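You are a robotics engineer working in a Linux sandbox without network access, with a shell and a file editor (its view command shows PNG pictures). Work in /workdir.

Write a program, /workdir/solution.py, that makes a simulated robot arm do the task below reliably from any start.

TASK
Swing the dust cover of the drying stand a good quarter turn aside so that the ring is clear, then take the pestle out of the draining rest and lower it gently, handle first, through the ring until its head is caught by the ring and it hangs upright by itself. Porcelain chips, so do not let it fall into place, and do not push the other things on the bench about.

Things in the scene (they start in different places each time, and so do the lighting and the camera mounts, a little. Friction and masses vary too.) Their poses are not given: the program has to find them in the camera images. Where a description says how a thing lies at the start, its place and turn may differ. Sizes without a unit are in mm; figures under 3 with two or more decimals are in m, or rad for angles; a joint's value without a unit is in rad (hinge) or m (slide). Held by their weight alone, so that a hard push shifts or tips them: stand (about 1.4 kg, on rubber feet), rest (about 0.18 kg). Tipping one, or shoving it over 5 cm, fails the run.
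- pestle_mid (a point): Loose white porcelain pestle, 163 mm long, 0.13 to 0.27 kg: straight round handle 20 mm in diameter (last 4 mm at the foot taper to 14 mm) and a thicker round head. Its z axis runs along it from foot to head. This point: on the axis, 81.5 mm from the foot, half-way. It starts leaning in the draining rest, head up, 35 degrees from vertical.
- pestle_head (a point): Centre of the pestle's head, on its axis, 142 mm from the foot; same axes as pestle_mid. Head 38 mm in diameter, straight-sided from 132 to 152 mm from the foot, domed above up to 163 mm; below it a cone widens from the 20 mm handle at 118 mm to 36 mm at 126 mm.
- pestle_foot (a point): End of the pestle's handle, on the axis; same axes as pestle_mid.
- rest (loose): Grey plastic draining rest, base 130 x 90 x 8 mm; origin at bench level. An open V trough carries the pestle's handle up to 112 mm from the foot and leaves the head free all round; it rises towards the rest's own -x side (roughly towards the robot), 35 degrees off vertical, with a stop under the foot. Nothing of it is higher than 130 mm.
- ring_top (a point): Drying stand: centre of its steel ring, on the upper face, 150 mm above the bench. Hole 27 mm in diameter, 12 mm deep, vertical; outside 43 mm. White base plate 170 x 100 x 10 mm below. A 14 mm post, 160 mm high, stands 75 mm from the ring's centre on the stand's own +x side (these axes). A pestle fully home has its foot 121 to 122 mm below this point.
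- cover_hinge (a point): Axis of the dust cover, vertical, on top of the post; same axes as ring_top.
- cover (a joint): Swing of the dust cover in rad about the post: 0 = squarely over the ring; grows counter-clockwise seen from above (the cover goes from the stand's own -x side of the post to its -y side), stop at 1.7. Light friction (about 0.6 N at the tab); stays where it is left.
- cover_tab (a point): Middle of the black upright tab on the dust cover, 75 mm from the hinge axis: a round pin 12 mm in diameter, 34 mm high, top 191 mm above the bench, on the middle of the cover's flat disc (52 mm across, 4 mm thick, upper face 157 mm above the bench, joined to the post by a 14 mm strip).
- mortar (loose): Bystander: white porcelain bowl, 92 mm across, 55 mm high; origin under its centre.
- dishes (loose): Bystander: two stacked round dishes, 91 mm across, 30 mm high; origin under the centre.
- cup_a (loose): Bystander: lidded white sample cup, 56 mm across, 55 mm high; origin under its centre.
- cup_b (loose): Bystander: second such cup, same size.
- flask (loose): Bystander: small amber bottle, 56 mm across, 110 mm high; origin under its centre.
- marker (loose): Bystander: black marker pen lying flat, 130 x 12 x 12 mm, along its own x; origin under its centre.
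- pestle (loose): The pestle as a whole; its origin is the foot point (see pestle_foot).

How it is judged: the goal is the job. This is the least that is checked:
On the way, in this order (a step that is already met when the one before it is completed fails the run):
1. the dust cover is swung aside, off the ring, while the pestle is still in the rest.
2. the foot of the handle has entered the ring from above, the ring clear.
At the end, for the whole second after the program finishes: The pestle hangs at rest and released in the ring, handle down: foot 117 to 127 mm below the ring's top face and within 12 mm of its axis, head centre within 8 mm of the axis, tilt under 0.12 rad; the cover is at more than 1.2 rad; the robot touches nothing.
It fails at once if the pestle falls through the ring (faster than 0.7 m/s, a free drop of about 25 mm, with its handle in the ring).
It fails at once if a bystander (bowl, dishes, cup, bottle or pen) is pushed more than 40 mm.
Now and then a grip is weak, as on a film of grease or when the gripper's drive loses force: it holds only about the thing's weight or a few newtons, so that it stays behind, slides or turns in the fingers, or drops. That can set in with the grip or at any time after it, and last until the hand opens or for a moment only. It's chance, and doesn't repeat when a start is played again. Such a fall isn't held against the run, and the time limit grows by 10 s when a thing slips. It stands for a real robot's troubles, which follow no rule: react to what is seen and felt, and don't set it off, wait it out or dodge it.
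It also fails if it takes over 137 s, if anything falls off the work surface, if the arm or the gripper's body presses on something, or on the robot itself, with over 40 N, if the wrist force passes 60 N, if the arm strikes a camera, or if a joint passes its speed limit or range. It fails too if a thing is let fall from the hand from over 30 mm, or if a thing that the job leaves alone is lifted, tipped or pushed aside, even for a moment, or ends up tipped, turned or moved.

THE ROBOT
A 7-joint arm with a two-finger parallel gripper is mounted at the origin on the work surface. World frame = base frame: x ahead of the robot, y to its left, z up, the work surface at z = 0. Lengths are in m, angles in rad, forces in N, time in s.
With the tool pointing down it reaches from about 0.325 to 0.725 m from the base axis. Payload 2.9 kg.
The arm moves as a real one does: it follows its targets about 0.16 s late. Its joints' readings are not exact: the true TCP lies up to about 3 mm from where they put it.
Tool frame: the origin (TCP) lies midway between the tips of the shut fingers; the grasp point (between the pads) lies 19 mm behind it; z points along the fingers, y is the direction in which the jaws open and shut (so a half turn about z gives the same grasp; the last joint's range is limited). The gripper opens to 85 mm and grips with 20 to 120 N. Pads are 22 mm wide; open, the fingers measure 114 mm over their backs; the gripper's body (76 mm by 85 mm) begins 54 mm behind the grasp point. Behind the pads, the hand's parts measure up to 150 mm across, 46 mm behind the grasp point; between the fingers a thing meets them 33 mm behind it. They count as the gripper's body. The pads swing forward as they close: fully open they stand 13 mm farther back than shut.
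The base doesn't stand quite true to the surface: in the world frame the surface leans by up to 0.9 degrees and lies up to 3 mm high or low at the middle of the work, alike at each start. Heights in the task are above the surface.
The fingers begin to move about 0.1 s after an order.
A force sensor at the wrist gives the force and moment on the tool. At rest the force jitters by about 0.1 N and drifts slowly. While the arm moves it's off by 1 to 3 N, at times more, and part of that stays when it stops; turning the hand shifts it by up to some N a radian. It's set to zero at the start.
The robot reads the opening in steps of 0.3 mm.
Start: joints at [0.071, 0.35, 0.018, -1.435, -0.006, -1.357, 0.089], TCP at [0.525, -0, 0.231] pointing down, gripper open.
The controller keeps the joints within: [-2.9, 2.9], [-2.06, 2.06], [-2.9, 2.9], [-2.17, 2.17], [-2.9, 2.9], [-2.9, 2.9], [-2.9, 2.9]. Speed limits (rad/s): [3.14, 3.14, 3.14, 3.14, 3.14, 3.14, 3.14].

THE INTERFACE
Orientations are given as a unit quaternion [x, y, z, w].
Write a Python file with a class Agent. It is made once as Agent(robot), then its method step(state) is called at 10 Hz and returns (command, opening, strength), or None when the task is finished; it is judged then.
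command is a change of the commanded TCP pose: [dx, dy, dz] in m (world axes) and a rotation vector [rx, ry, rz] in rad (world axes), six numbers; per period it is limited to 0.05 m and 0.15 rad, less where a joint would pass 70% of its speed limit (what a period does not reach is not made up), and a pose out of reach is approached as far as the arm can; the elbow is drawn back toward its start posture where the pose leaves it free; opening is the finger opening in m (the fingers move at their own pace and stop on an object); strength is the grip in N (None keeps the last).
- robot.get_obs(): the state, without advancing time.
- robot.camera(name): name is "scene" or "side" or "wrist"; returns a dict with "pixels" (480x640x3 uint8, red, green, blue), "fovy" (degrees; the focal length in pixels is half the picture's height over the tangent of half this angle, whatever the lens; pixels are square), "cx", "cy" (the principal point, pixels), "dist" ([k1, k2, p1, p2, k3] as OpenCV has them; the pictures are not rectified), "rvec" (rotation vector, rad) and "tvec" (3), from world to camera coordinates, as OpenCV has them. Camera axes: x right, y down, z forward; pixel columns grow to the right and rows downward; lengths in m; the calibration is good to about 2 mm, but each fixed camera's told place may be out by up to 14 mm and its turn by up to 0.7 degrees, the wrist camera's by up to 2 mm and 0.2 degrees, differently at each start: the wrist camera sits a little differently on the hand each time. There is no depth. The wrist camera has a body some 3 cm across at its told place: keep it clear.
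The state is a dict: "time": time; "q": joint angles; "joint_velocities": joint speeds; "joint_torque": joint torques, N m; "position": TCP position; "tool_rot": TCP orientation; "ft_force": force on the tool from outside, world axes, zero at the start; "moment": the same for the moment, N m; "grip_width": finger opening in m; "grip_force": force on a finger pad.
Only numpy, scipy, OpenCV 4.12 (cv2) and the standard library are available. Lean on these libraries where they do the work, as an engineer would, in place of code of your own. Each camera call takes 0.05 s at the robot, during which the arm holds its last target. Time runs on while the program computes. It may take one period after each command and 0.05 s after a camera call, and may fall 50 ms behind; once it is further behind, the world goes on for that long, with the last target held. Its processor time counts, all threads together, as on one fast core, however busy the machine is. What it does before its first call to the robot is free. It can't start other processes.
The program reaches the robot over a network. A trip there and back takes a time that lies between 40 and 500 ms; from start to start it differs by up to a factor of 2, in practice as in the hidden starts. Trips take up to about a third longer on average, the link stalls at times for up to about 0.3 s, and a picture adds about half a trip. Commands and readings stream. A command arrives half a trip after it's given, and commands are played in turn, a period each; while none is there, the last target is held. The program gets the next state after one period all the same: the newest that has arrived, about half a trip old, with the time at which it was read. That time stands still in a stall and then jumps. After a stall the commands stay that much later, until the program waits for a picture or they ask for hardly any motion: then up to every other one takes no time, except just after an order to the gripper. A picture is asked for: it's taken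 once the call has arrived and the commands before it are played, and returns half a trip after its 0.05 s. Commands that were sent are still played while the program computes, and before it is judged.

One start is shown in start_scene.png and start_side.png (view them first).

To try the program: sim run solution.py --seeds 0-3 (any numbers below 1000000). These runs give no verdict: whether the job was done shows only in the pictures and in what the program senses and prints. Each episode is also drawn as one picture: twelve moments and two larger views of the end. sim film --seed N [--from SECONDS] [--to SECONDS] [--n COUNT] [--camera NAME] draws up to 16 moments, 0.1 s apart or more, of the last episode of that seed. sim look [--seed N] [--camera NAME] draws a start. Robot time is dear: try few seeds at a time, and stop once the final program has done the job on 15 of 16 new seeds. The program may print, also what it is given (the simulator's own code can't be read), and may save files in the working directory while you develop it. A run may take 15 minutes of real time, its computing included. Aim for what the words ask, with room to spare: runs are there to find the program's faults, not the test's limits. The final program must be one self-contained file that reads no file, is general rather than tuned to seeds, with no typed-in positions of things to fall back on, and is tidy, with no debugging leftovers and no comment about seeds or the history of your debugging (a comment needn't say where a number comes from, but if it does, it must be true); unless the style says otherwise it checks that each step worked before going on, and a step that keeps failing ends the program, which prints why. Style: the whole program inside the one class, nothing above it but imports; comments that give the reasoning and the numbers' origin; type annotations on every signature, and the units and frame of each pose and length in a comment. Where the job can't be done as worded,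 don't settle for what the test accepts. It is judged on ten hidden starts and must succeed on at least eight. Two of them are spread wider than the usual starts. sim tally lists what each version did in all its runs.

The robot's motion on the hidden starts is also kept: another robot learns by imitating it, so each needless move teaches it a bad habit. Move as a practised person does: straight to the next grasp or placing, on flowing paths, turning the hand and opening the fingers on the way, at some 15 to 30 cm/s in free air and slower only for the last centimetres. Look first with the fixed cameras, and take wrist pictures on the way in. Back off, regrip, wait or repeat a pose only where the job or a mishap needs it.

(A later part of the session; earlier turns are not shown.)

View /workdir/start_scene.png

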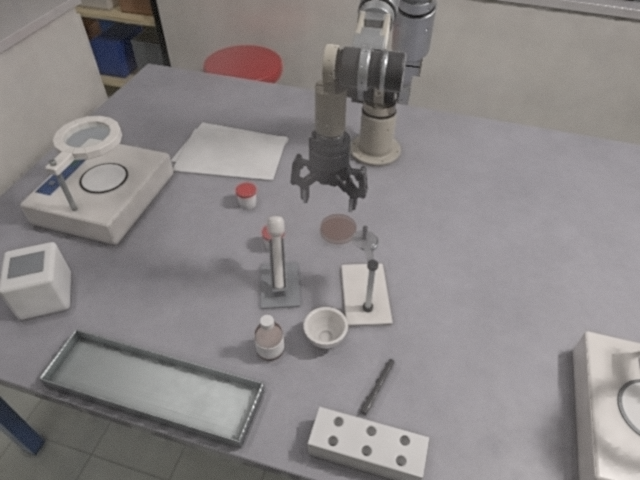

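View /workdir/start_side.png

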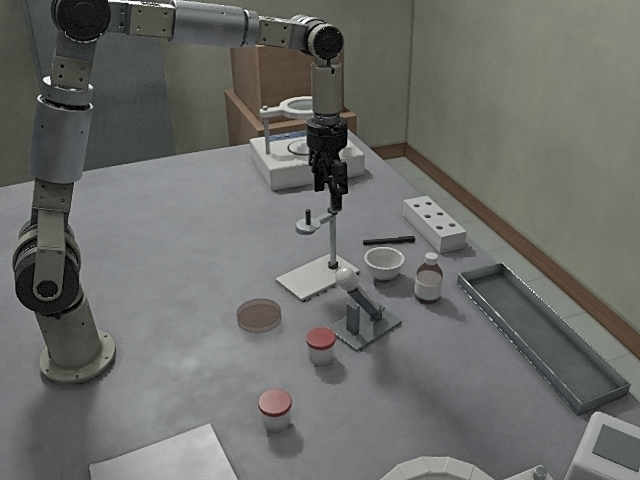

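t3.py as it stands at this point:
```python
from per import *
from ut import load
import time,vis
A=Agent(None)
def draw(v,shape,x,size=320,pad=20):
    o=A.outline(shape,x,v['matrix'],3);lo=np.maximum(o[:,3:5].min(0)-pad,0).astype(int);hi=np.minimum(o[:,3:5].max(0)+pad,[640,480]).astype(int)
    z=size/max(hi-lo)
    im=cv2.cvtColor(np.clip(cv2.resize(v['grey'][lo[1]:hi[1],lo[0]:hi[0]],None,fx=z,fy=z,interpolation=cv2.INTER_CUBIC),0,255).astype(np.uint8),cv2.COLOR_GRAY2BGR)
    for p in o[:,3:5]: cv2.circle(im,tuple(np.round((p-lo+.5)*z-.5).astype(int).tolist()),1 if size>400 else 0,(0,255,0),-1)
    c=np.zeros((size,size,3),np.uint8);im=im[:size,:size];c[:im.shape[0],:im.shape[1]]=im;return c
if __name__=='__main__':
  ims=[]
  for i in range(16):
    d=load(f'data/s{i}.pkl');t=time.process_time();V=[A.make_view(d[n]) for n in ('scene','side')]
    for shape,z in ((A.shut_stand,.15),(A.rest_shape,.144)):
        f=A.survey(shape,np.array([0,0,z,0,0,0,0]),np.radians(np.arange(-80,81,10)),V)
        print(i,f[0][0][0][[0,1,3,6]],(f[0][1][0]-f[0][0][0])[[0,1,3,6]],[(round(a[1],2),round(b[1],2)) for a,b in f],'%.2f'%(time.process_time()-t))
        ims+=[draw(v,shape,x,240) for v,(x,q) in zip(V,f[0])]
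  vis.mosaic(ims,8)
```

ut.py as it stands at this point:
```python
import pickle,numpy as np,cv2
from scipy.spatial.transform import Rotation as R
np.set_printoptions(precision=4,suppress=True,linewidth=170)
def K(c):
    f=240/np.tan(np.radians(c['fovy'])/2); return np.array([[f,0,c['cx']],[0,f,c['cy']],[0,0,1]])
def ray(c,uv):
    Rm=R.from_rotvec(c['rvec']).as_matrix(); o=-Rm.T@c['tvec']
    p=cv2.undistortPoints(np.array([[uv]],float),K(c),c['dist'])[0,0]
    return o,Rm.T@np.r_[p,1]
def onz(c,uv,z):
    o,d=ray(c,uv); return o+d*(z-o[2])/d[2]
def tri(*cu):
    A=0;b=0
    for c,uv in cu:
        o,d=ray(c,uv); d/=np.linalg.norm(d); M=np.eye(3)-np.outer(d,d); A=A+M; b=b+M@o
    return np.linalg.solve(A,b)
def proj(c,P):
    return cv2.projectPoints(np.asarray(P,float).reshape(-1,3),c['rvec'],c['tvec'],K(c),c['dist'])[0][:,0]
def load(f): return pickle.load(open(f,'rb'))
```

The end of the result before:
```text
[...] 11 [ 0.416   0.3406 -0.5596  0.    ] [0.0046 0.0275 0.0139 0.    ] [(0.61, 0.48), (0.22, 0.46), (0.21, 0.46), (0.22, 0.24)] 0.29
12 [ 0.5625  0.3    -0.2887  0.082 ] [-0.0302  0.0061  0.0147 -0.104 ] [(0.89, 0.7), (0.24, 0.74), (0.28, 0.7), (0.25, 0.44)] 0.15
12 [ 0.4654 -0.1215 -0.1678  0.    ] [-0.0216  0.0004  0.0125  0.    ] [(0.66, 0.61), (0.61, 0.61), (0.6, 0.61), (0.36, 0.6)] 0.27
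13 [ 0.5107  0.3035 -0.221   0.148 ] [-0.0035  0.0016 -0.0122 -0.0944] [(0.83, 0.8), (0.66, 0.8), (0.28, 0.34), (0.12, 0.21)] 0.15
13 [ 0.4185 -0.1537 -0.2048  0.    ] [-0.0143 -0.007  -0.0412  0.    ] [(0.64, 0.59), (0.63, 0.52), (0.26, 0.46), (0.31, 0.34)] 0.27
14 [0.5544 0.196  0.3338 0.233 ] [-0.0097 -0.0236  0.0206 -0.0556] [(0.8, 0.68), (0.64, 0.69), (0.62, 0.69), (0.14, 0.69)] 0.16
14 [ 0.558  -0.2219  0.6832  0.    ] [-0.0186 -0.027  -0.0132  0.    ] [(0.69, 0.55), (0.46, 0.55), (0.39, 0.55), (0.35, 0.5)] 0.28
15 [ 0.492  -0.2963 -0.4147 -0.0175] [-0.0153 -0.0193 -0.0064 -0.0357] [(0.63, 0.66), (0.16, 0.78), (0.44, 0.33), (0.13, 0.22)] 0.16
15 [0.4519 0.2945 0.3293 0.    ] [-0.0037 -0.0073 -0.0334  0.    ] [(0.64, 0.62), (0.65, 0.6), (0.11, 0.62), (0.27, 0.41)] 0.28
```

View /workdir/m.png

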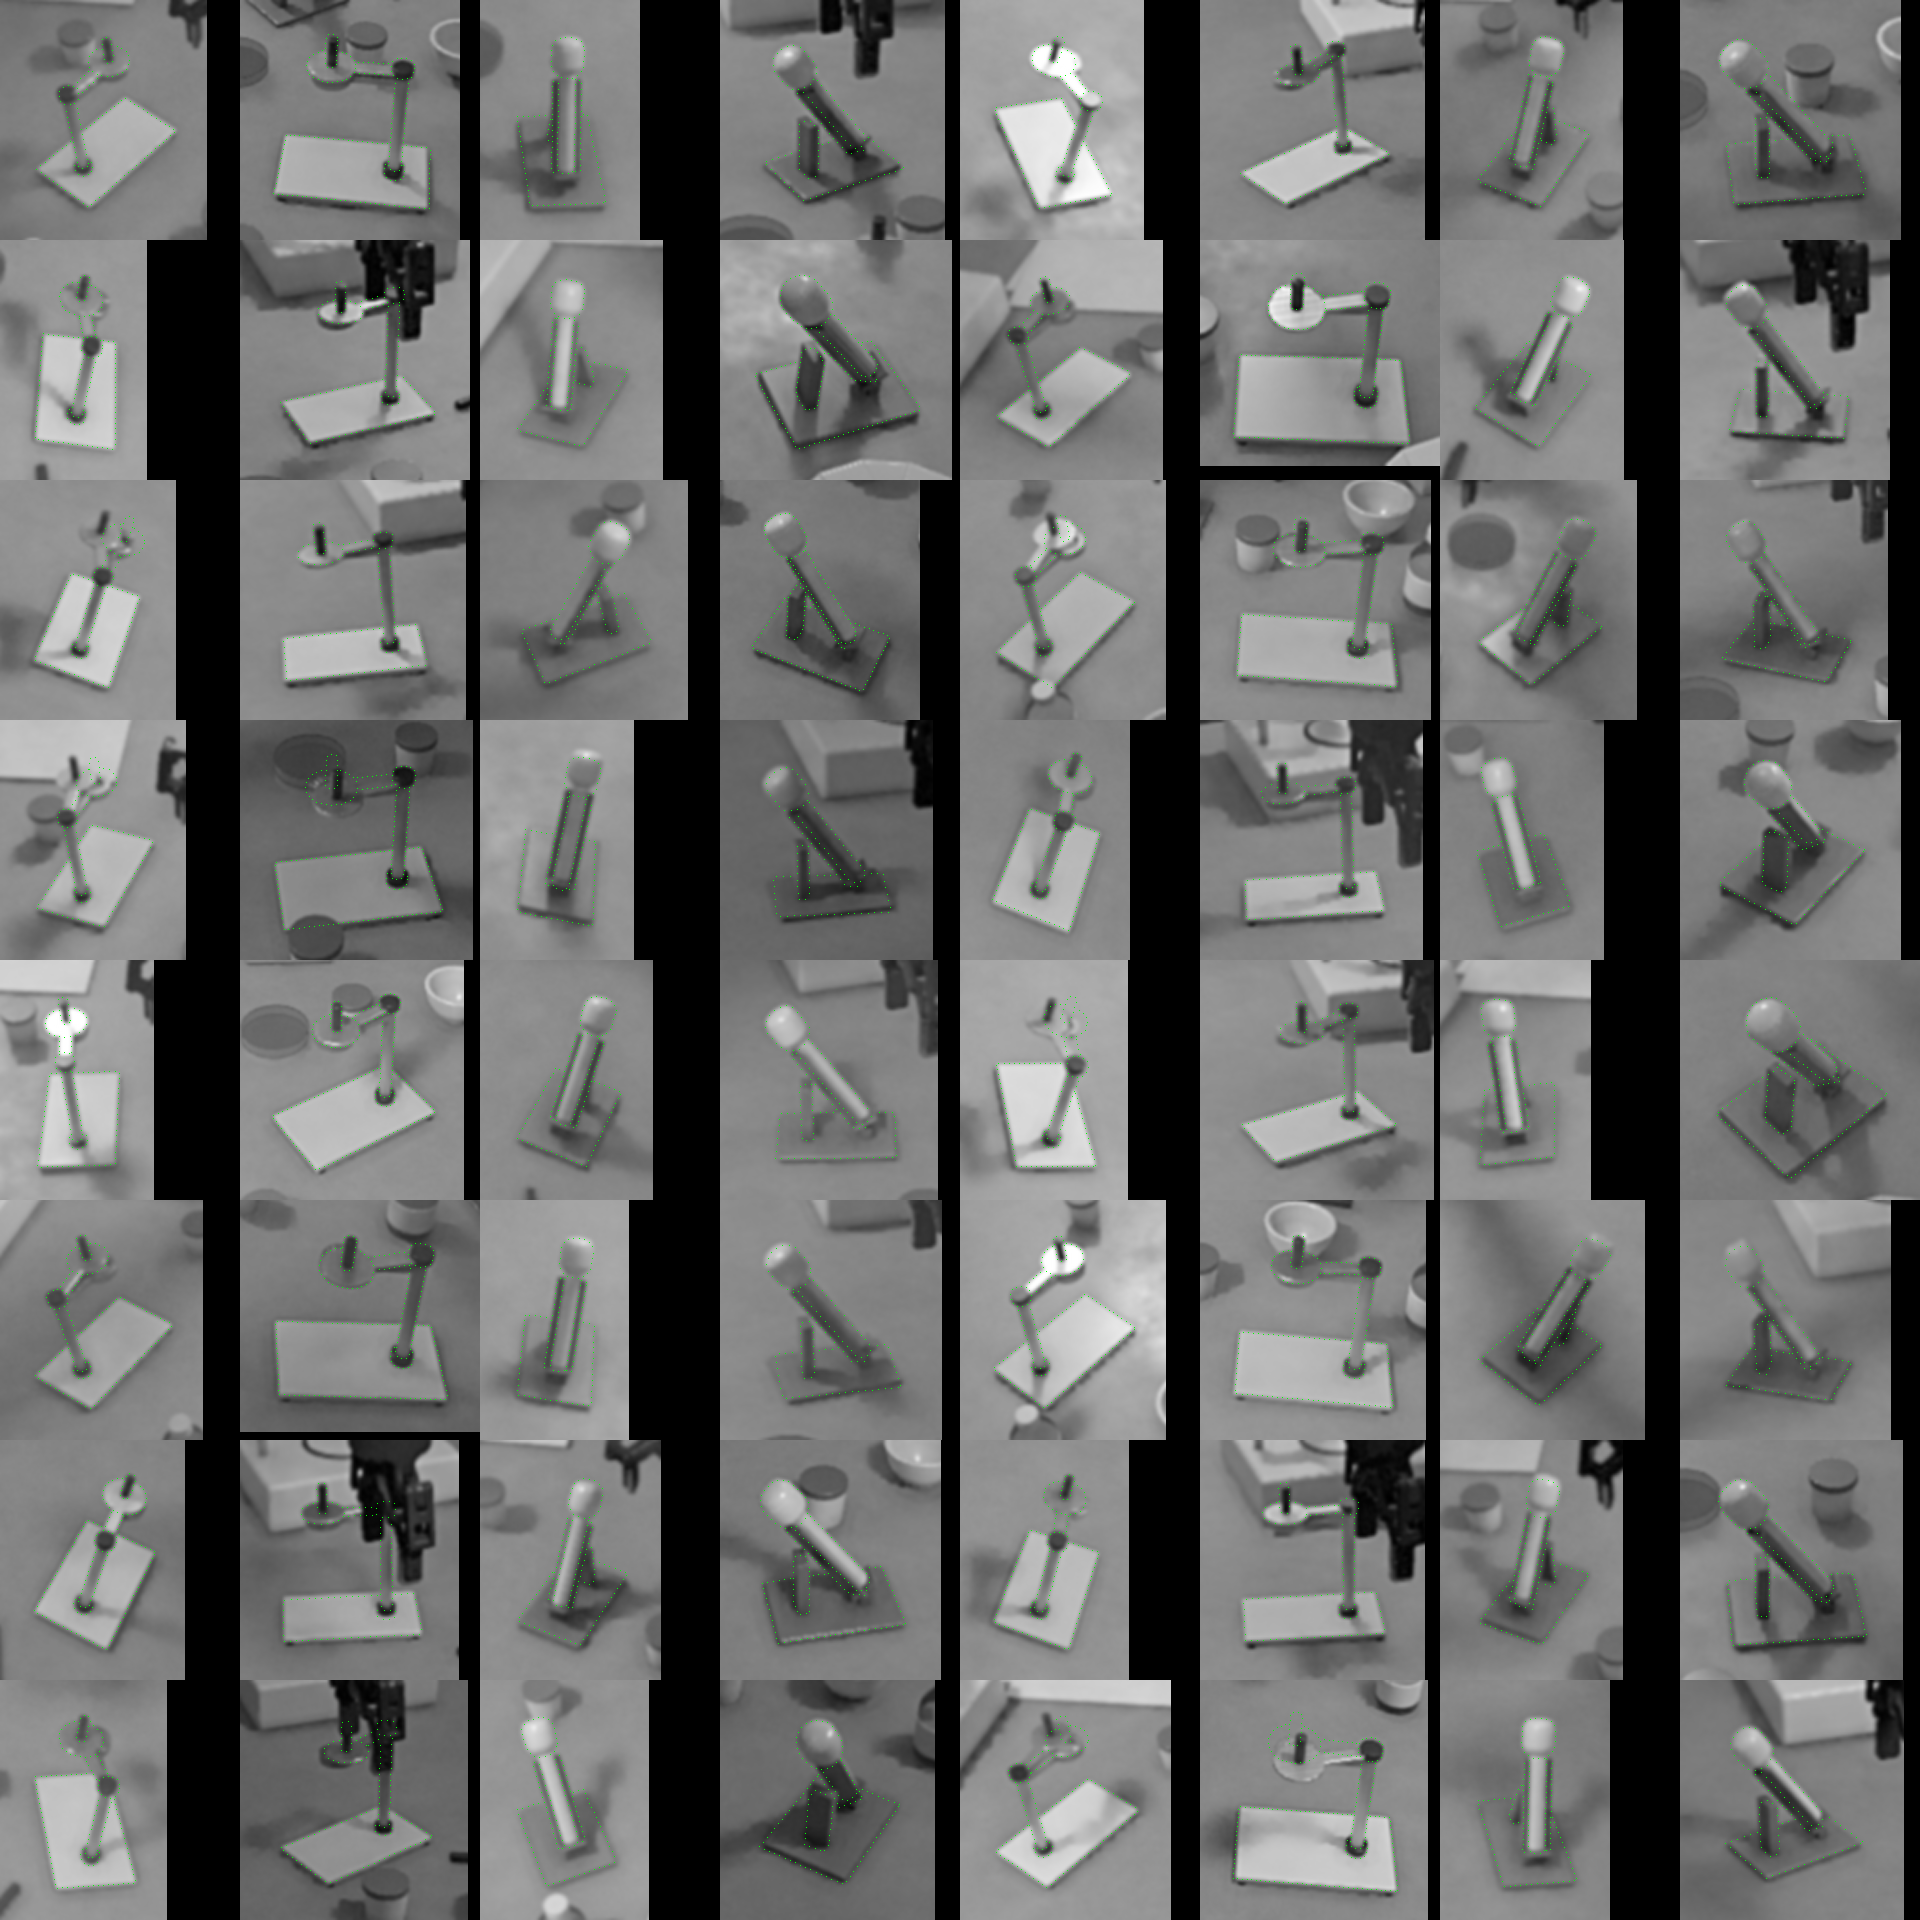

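```bash
cd /workdir; cat > t4.py <<'E'
from t3 import *
from ut import *
def hand(st):
    T=np.eye(4);T[:3,:3]=R.from_quat(st['tool_rot']).as_matrix()@np.diag([1,-1,-1]);T[:3,3]=st['position'];return T
def pads(w,back,th=7.5):
    return [(A.box((-11,11),(s*w/2,s*(w/2+th)),(back,back+37)),-1,1.,False) for s in (1,-1)]
ims=[];X=[]
for i in range(16):
    d=load(f'data/s{i}.pkl');v=A.make_view(d['wrist']);v['matrix']=v['matrix']@hand(d['state'])
    sh=pads(d['state']['grip_width']*1e3,13)
    # keep only the free tips
    v['free'][:]=0
    o=A.outline(sh,np.zeros(7),v['matrix'],2);top=o[:,4].min()
    v['free'][:int(top+60)]=1
    x,q=A.fit(sh,np.zeros(7),[.003,.003,.003,1e-5,1e-5,1e-5,1],v,(12,8,4,2,2),2);print(i,x[:3]*1e3,q);X.append(x[:3]*1e3)
    if i<4:
        ims+=[draw(v,[s],x,480) for s in sh]
print(np.mean(X,0),np.std(X,0))
vis.mosaic(ims,4)
log,pics=load('data/p3.pkl');V=[A.make_view(p[0]) for p in pics]
x0=np.array([.4896,-.1692,.1425,-.443,.02,.009,1.6]);ims=[]
sig=[.01,.01,.01,.1,.02,.02,.2]
for i in (0,1,6,7,10,11,13):
    g=x0.copy();g[6]*=i>0;sh=A.open_stand if i else A.shut_stand
    x,q=A.fit(sh,g,sig,V[i],(8,5,3,2,2));print(i,x,q)
    if i in(1,7,13):ims.append(draw(V[i],sh,x,640))
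for i in (2,3,4):
    x,q=A.fit(A.pestle_shape,np.array([.5248,.1708,.1431,.28,0,-.61,0]),[.01,.01,.01,.1,.001,.03,1],V[i],(8,5,3,2,2));print(i,x,q)
    if i==2: ims.append(draw(V[i],A.pestle_shape,x,640))
for i in (4,5,7,10,11):
    v=dict(V[i]);v['matrix']=v['matrix']@hand(pics[i][1])
    x,q=A.fit(A.pestle_shape,np.array([-.0017,0,.0217,0,0,-.35,0]),[.005,.005,.005,.001,.05,.05,1],v,(8,5,3,2,2));print(i,x,q)
    if i in(5,7): ims.append(draw(v,A.pestle_shape,x,640))
vis.mosaic(ims,3,'m2.png')
E
OPENBLAS_NUM_THREADS=1 python3 t4.py
```

View /workdir/m.png

View /workdir/m2.png

```text
0 [-1.4743 -0.0917  0.758 ] 0.3502180429810252
1 [0.0911 1.8897 0.6194] 0.422816673021638
2 [-0.3034  0.4328  1.0841] 0.37674762013894936
3 [-3.0572  0.1216  0.0296] 0.2945189570037412
4 [ 0.0871 -0.0882 -0.2967] 0.29392179753895187
5 [-0.046   0.4081 -1.3675] 0.3463333479654482
6 [-0.5041 -0.0942  1.7285] 0.37637544073452606
7 [-0.4457  1.1331  0.8229] 0.3608901507380296
8 [-2.052   1.045   0.7414] 0.29792191063225604
9 [-0.5939 -0.4058  0.7991] 0.4232004687772783
10 [-2.6174  1.721  -0.7658] 0.27338665910595844
11 [-3.169  -0.2299 -0.4324] 0.20858572292598043
12 [1.1837 0.625  1.4747] 0.43783582051595055
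13 [ 0.5471 -0.5303  1.17  ] 0.44829544449915126
14 [-1.4412  0.0104  0.3877] 0.3854754587237755
15 [-1.1751  2.2781  1.4355] 0.2931590186225043
[-0.9356  0.5141  0.5118] [1.2423 0.8349 0.8398]
0 [ 0.4896 -0.1694  0.1434 -0.4459  0.0223  0.0085  0.0069] 0.8674506595290143
1 [ 0.4907 -0.17    0.144  -0.4466  0.0185  0.009   1.5721] 0.7564328618410254
6 [ 0.4895 -0.1689  0.1426 -0.4472  0.0214  0.0064  1.5766] 0.611187771028359
7 [ 0.4895 -0.169   0.1426 -0.446   0.0218  0.0066  1.5734] 0.6010369710027221
10 [ 0.4895 -0.1693  0.1427 -0.445   0.0226  0.0065  1.5697] 0.5970643988356221
11 [ 0.489  -0.17    0.1429 -0.4465  0.0226  0.0056  1.5683] 0.37631571615535847
13 [ 0.4894 -0.1696  0.1436 -0.4452  0.0214  0.005   1.5714] 0.5136671991016493
2 [ 0.5244  0.1721  0.1413  0.297  -0.     -0.6146  0.    ] 0.8400733745203609
3 [ 0.5243  0.1711  0.1422  0.2951 -0.     -0.6166  0.    ] 0.8406109477198401
4 [ 0.5259  0.1709  0.145   0.2955 -0.     -0.6083  0.    ] 0.7644999950607388
4 [ 0.0021  0.0008  0.0241  0.      0.0063 -0.3542  0.    ] 0.47508337142619683
5 [ 0.0011  0.0008  0.0244  0.      0.0083 -0.3621  0.    ] 0.41151588841488485
7 [ 0.0004 -0.      0.0211  0.      0.0126 -0.3344  0.    ] 0.437927920515366
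10 [ 0.0021  0.001   0.0263  0.      0.     -0.3359  0.    ] 0.4602840624357525
11 [ 0.0027  0.0008  0.025  -0.     -0.015  -0.2803  0.    ] 0.3001761803260216
```

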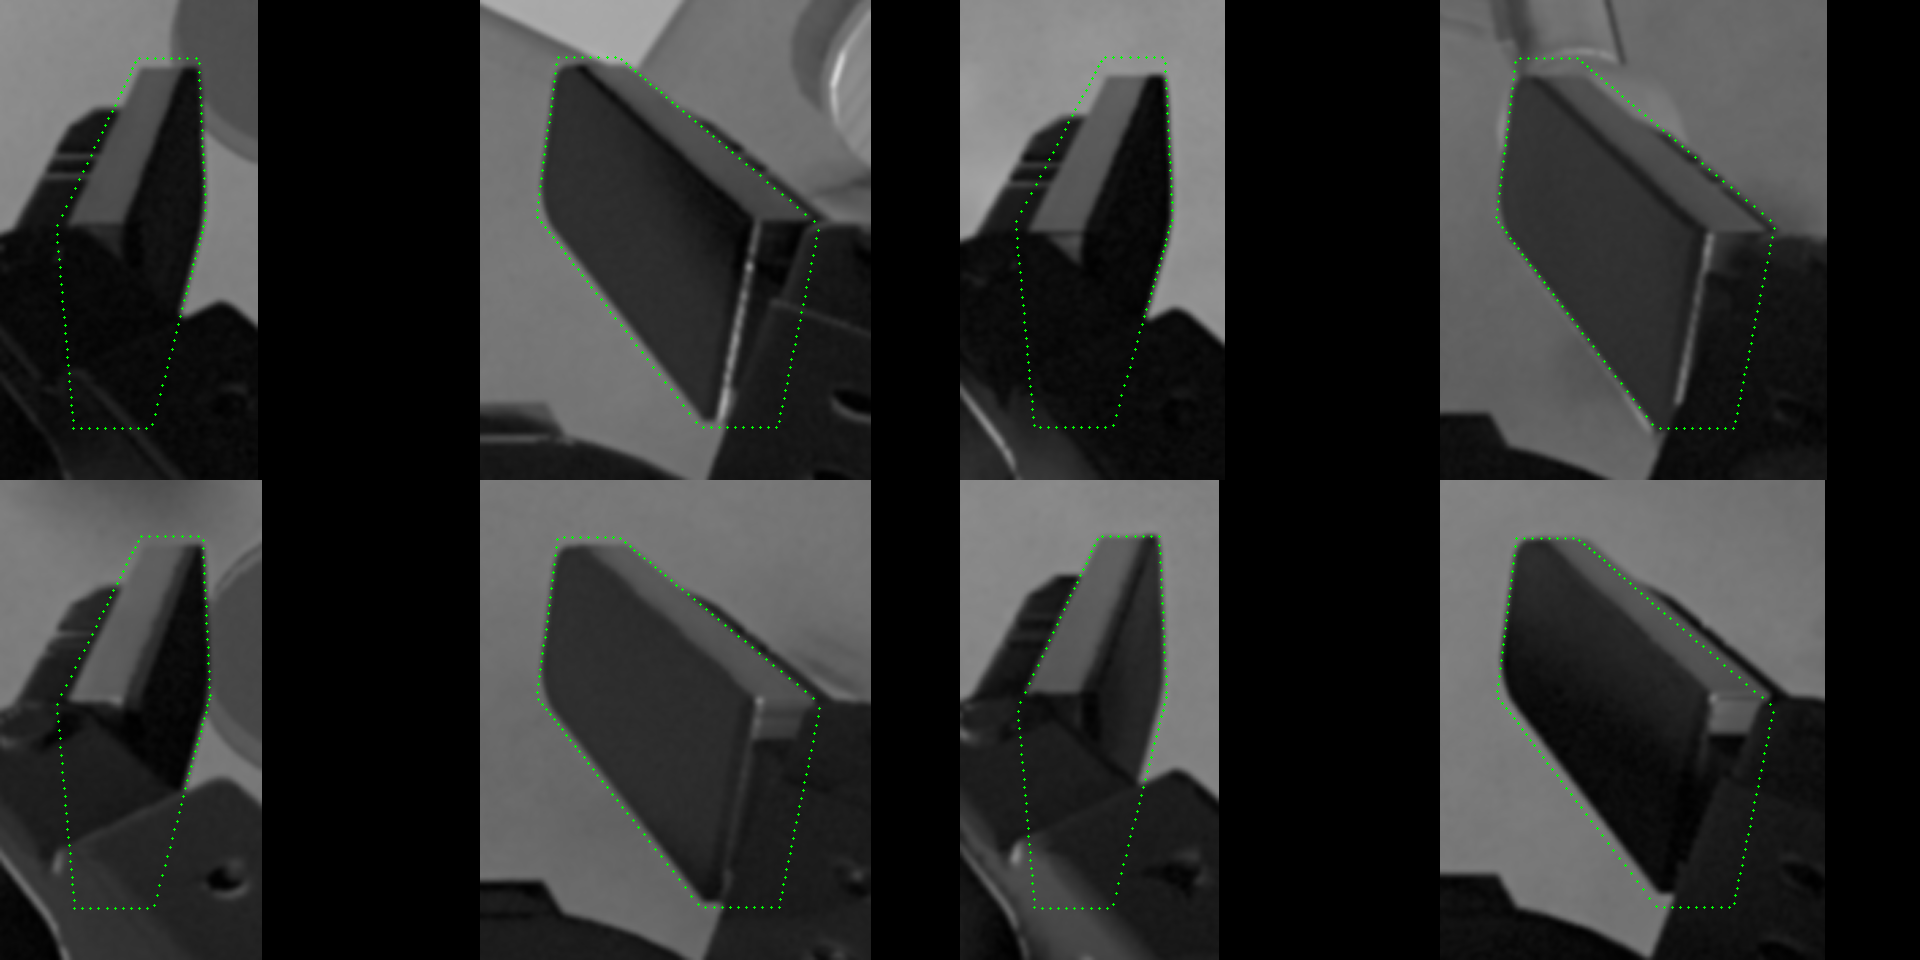

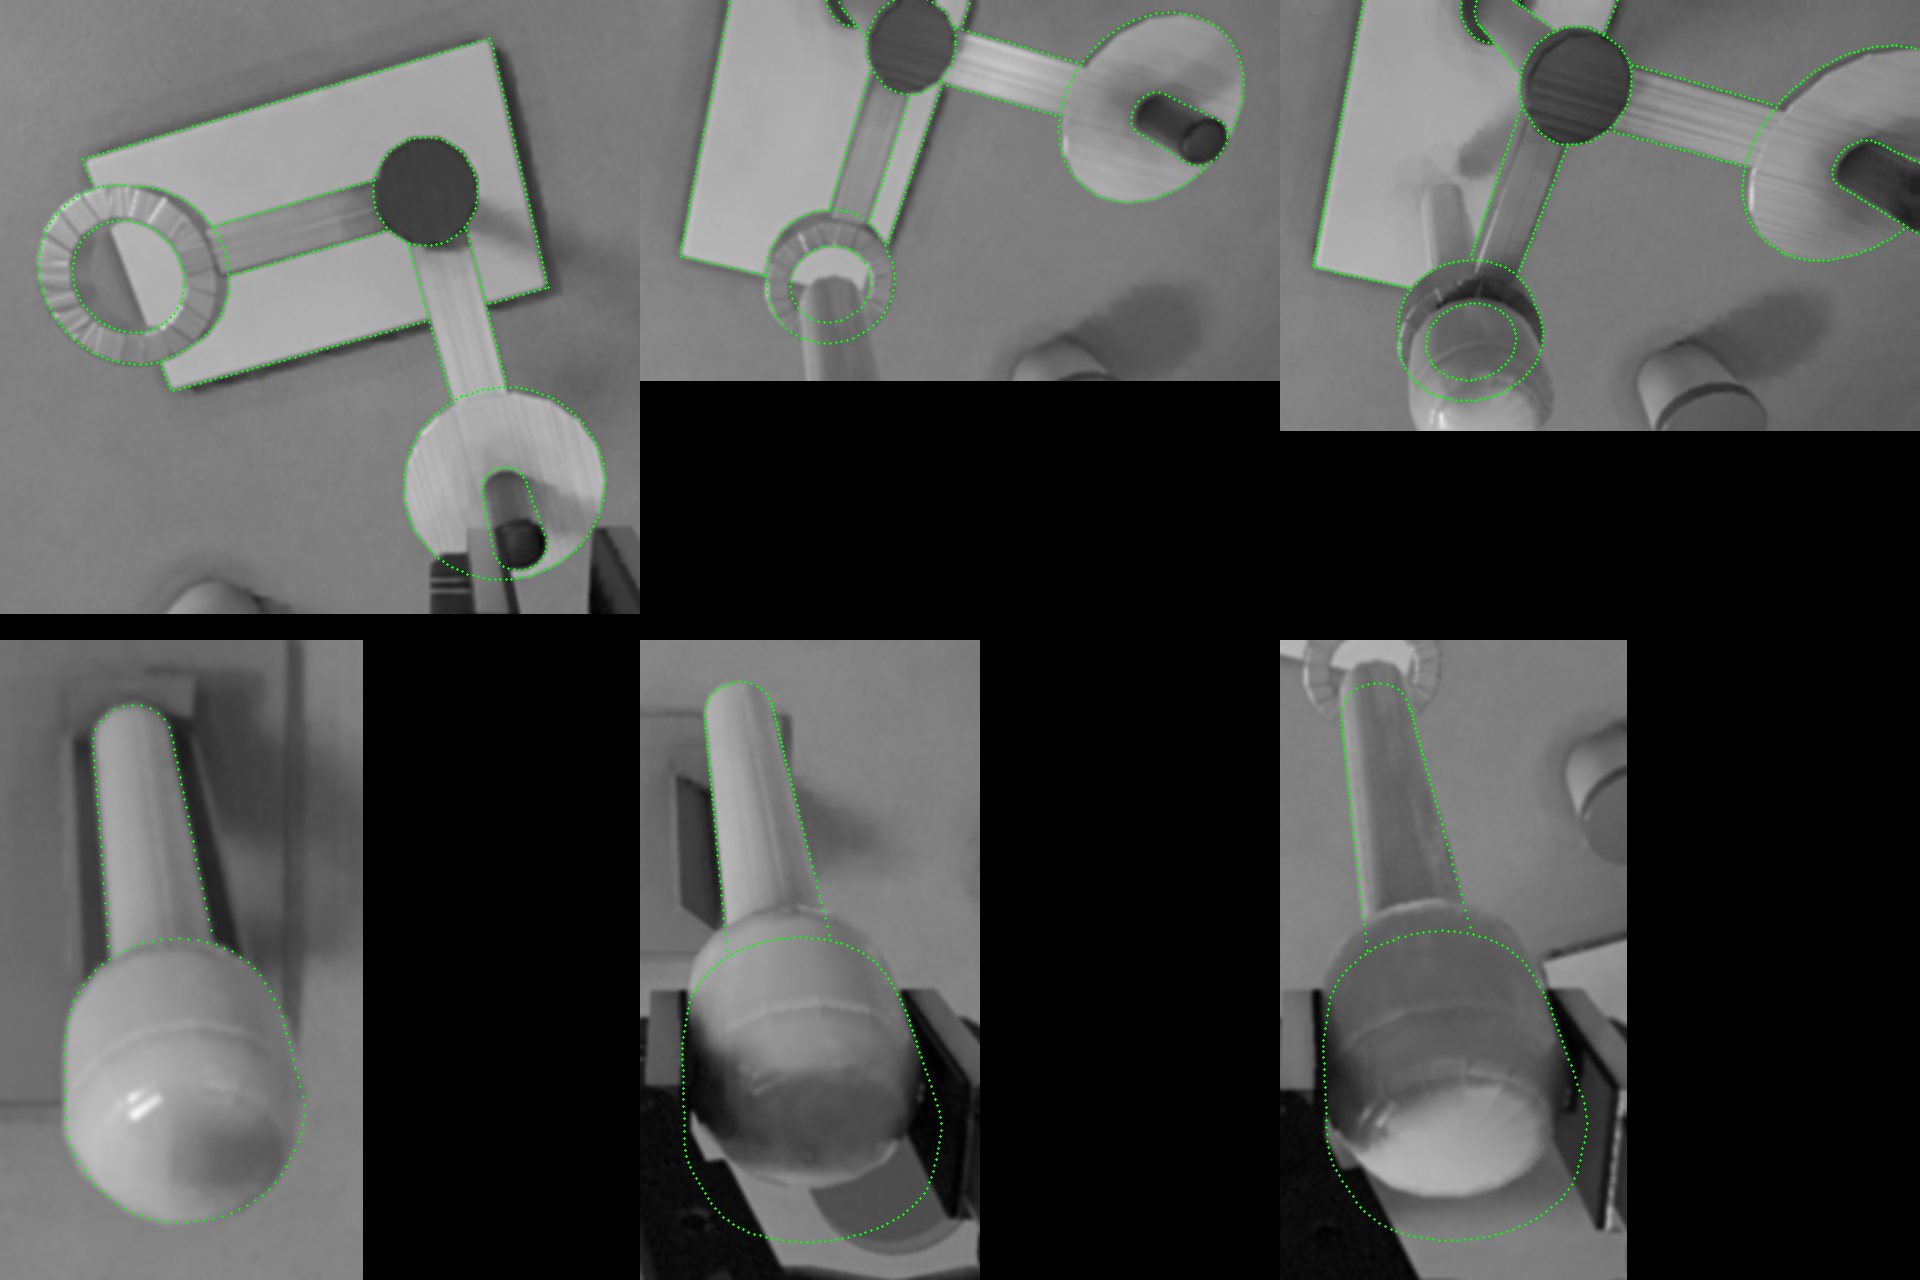

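```bash
cd /workdir; cat > t5.py <<'E'
from t3 import *
from ut import *
def hand(st):
    T=np.eye(4);T[:3,:3]=R.from_quat(st['tool_rot']).as_matrix()@np.diag([1,-1,-1]);T[:3,3]=st['position'];return T
def pads(w,back,hw,th):
    return [(A.box((-hw,hw),(s*w/2,s*(w/2+th)),(back,back+37)),-1,1.,False) for s in (1,-1)]
D=[]
for i in range(16):
    d=load(f'data/s{i}.pkl');v=A.make_view(d['wrist']);v['matrix']=v['matrix']@hand(d['state']);D.append((v,d['state']['grip_width']*1e3))
def run(hw,th,back=13,dw=0,show=False):
  X=[];Q=[];ims=[]
  for v,w in D:
    sh=pads(w+dw,back,hw,th)
    m=np.zeros((480,640),np.float32)
    cv2.fillConvexPoly(m,cv2.convexHull(A.project(v['matrix'],A.box((-16,16),(-w/2-4,w/2+4),(back-6,back+22))).astype(np.int32)),1.)
    v['free']=m
    x,q=A.fit(sh,np.zeros(7),[.003,.003,.003,1e-5,1e-5,1e-5,1],v,(10,6,3,2),2);X.append(x[:3]*1e3);Q.append(q)
    if show and len(ims)<12: ims+=[draw(v,[s],x,480) for s in sh]
  print(hw,th,dw,np.mean(X,0),np.std(X,0),np.abs(X).max(0),np.mean(Q))
  if show: vis.mosaic(ims,4);print(np.array(X).T)
for hw in (9.5,10,10.5,11):
  for dw in (-.6,0,.6): run(hw,6.5,13,dw)
run(10.5,6.5,show=True)
log,pics=load('data/p3.pkl');V=[A.make_view(p[0]) for p in pics];ims=[]
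for i in (3,4,5,7,10,11,12):
    v=dict(V[i]);v['matrix']=v['matrix']@hand(pics[i][1])
    x,q=A.fit(A.pestle_shape,np.array([0,0,.014,0,0,-.35,0]),[.005,.005,.005,.001,.05,.05,1],v,(8,5,3,2,2));print(i,x,q)
    if i in(4,5,7): ims.append(draw(v,A.pestle_shape,x,640))
vis.mosaic(ims,3,'m2.png')
E
OPENBLAS_NUM_THREADS=1 python3 t5.py
```

View /workdir/m.png

View /workdir/m2.png

```text
9.5 6.5 -0.6 [-0.7039  0.6986  1.374 ] [0.7554 0.8178 0.8384] [1.9851 2.4567 2.5558] 0.43449648725127765
9.5 6.5 0 [-1.2183  0.5458  0.4749] [0.708  0.8233 0.8427] [2.4507 2.3276 1.6601] 0.4304392658108226
9.5 6.5 0.6 [-1.7295  0.3943 -0.419 ] [0.6955 0.8285 0.8449] [2.9626 2.1944 2.2425] 0.42512792513952236
10 6.5 -0.6 [-0.2974  0.7051  1.5365] [0.7877 0.8082 0.8097] [1.5887 2.4601 2.7125] 0.4336484710322413
10 6.5 0 [-0.8128  0.5637  0.5722] [0.7934 0.8172 0.8149] [2.1062 2.3334 1.7389] 0.4379576177061816
10 6.5 0.6 [-1.3333  0.4183 -0.3824] [0.8016 0.8234 0.8279] [2.6258 2.2001 2.2505] 0.4411138052763027
10.5 6.5 -0.6 [0.2671 0.7041 1.4622] [0.7899 0.8127 0.8227] [2.0141 2.4631 2.6242] 0.4115337483579759
10.5 6.5 0 [-0.2982  0.5677  0.593 ] [0.8021 0.8147 0.8288] [1.6719 2.3297 1.7588] 0.42542593770631604
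10.5 6.5 0.6 [-0.8775  0.4241 -0.2758] [0.8145 0.8188 0.8292] [2.2666 2.1987 2.1691] 0.4318038235482363
11 6.5 -0.6 [0.6488 0.6895 1.4236] [0.8161 0.823  0.831 ] [2.4016 2.465  2.6077] 0.40217419588244185
11 6.5 0 [0.1131 0.545  0.5224] [0.8148 0.8289 0.836 ] [1.86   2.3313 1.7024] 0.40437403713790665
11 6.5 0.6 [-0.3835  0.4042 -0.3722] [0.807  0.8337 0.8389] [1.7261 2.1996 2.2524] 0.40496719275971604
10.5 6.5 0 [-0.2982  0.5677  0.593 ] [0.8021 0.8147 0.8288] [1.6719 2.3297 1.7588] 0.42542593770631604
[[-0.9209 -0.431   0.0935 -1.6719  1.481   0.5151  0.015  -0.0147 -0.6605 -0.0973 -1.0038 -1.5538  0.5935 -0.2195 -1.0603  0.165 ]
 [-0.1196  1.8429  0.4423  0.267   0.0054  0.4499 -0.0793  1.1205  1.2068 -0.331   1.7327  0.0064  0.6507 -0.4641  0.0228  2.3297]
 [ 0.7491  0.5998  1.1121  0.2726 -0.3864 -1.2951  1.7588  0.8403  0.9627  0.8897 -0.8044  0.0329  1.5228  1.3151  0.4559  1.4615]]
3 [ 0.0022  0.0006  0.0123  0.      0.0092 -0.3553  0.    ] 0.8424404942712118
4 [ 0.0031 -0.0002  0.0135 -0.      0.0096 -0.3461  0.    ] 0.7691287002122471
5 [ 0.0033  0.0002  0.0139 -0.      0.0083 -0.3437  0.    ] 0.6590888363191452
7 [ 0.0033  0.0002  0.0142 -0.      0.0145 -0.3575  0.    ] 0.7236023390224214
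10 [ 0.0037  0.0002  0.0145 -0.      0.0055 -0.3403  0.    ] 0.6481732495258309
11 [ 0.0037 -0.0003  0.0141  0.     -0.0107 -0.2836  0.    ] 0.6211623226303652
12 [ 0.0034 -0.0001  0.0137  0.     -0.0061 -0.303   0.    ] 0.641262826465425
```

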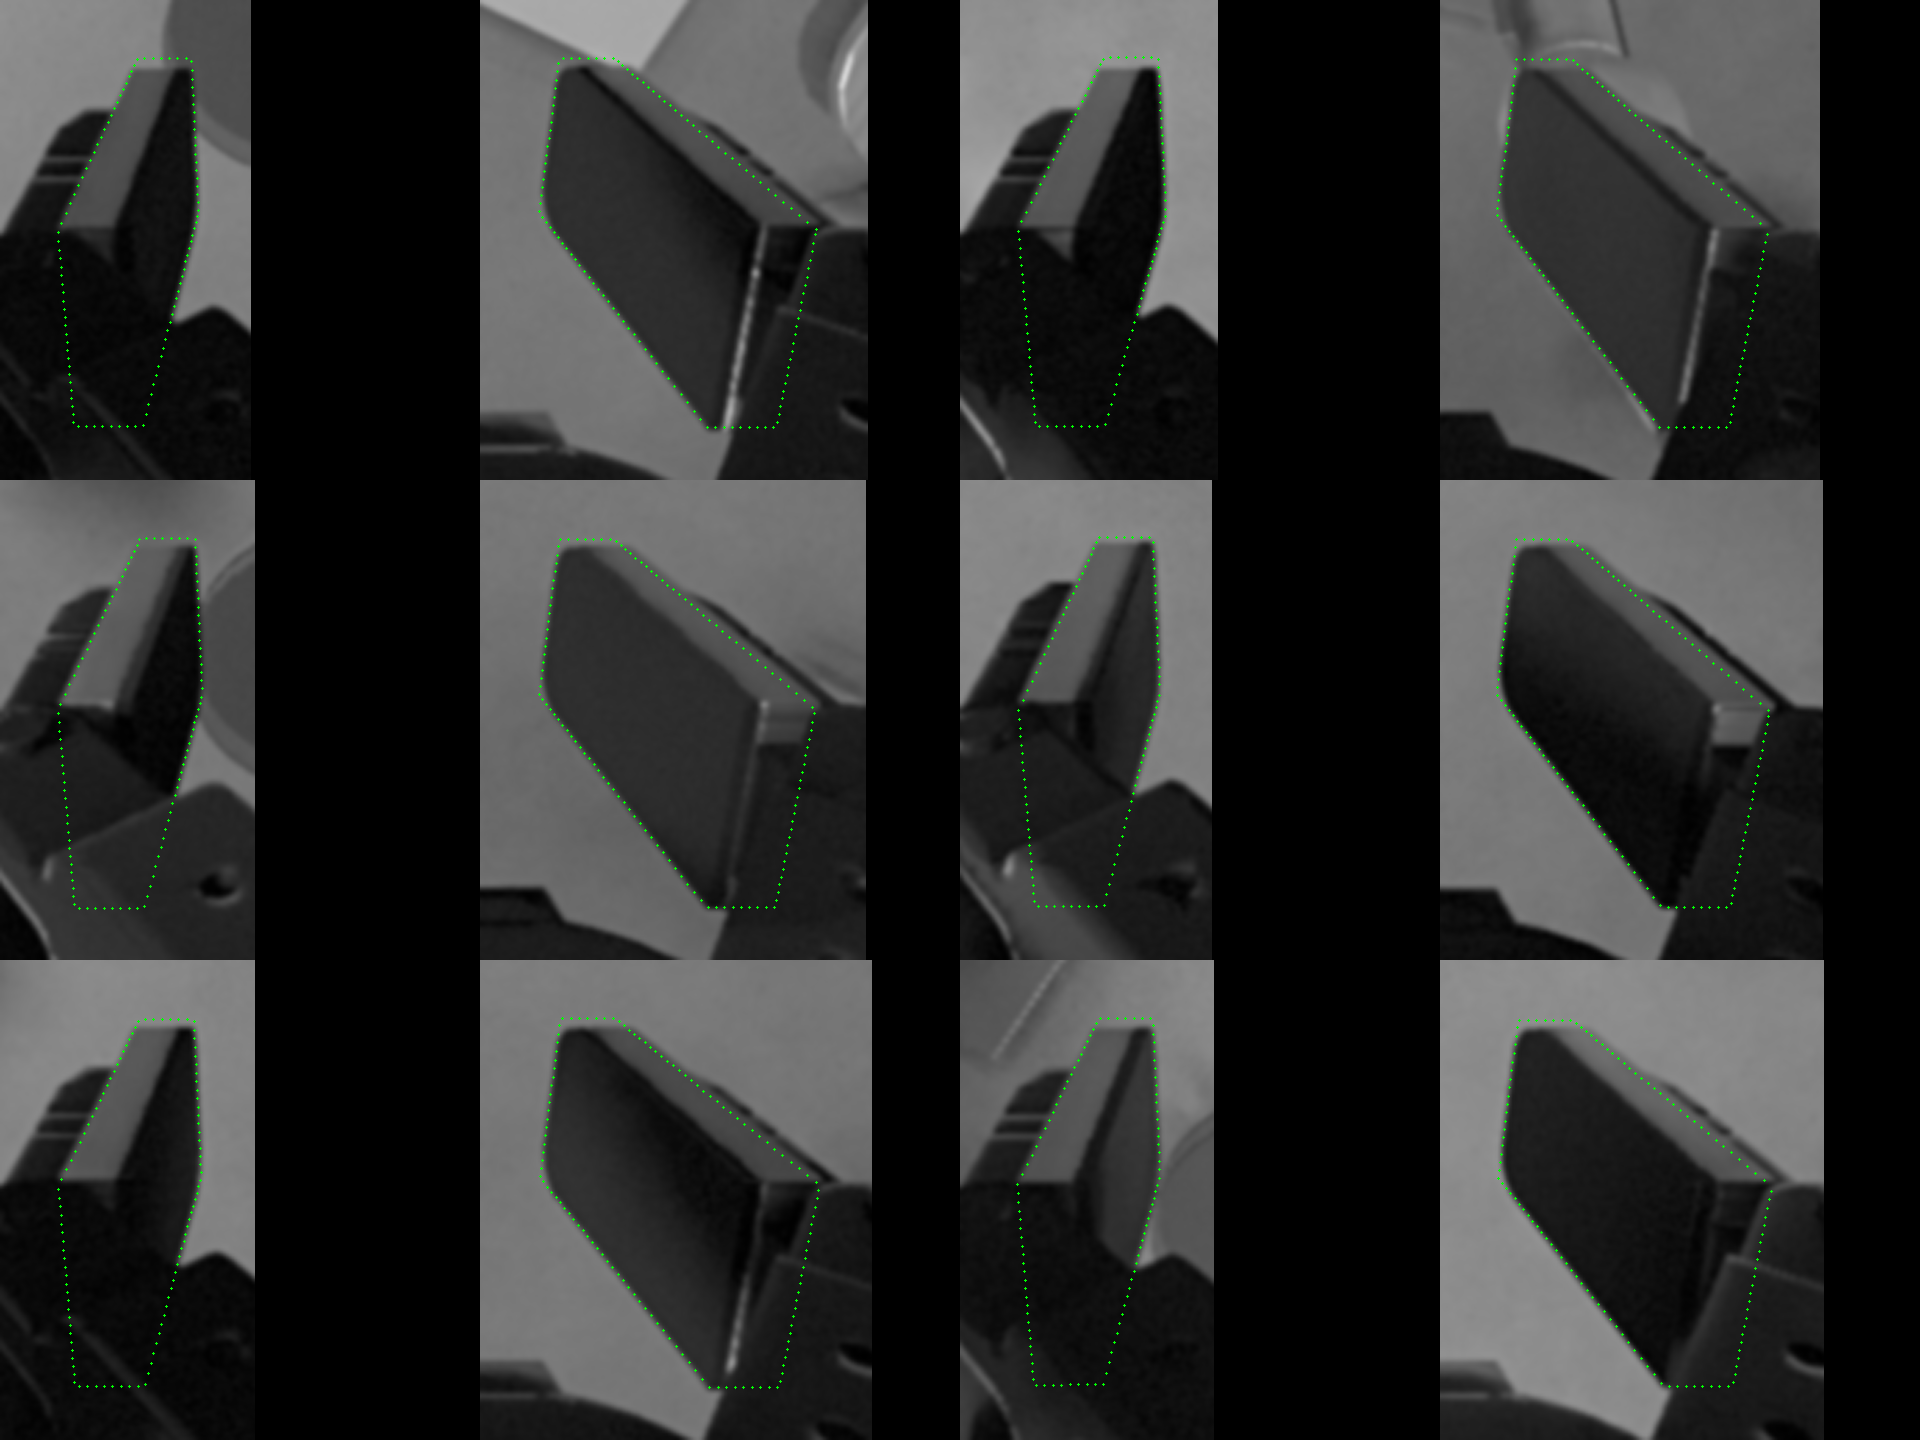

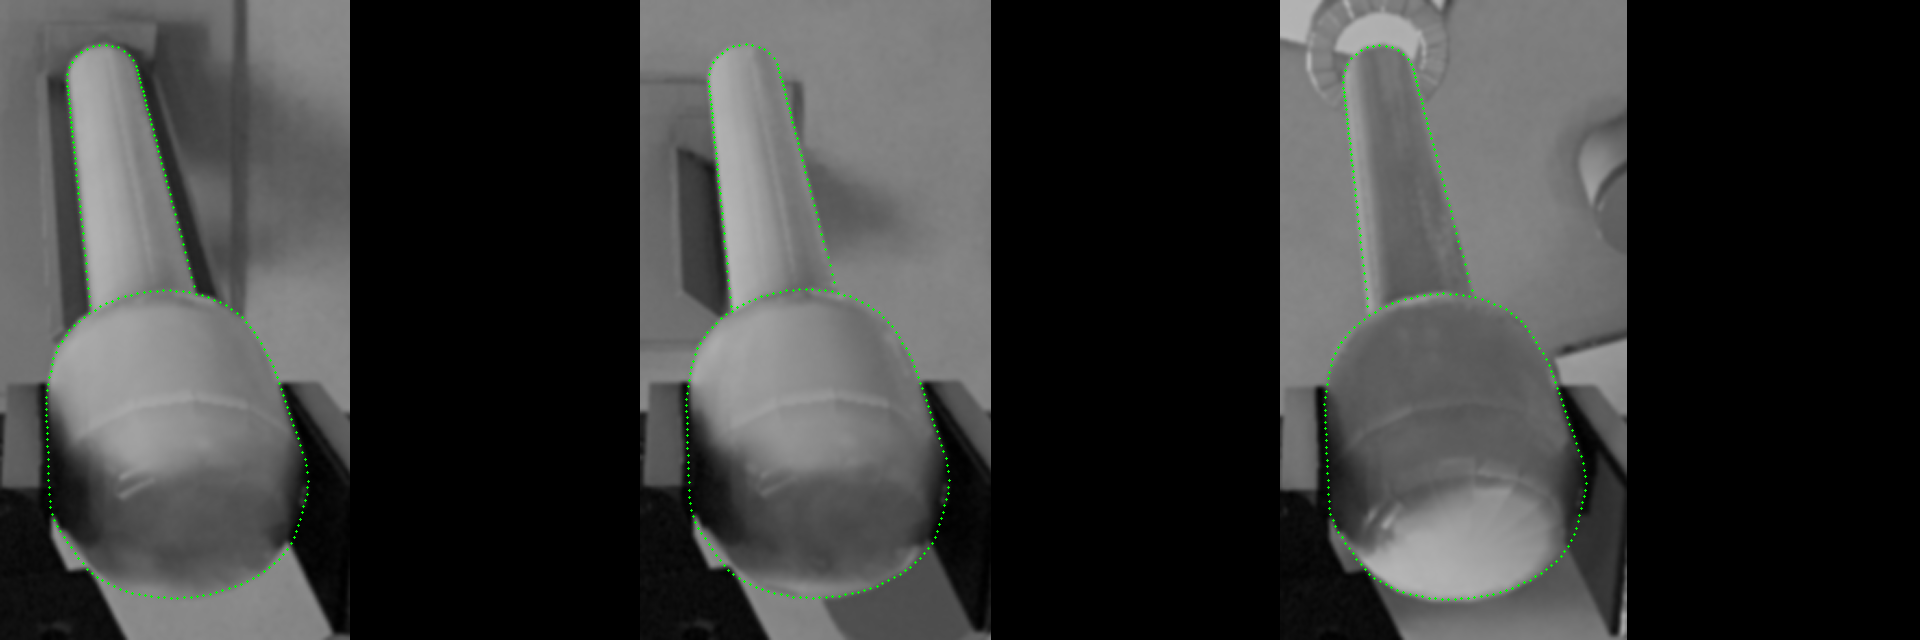

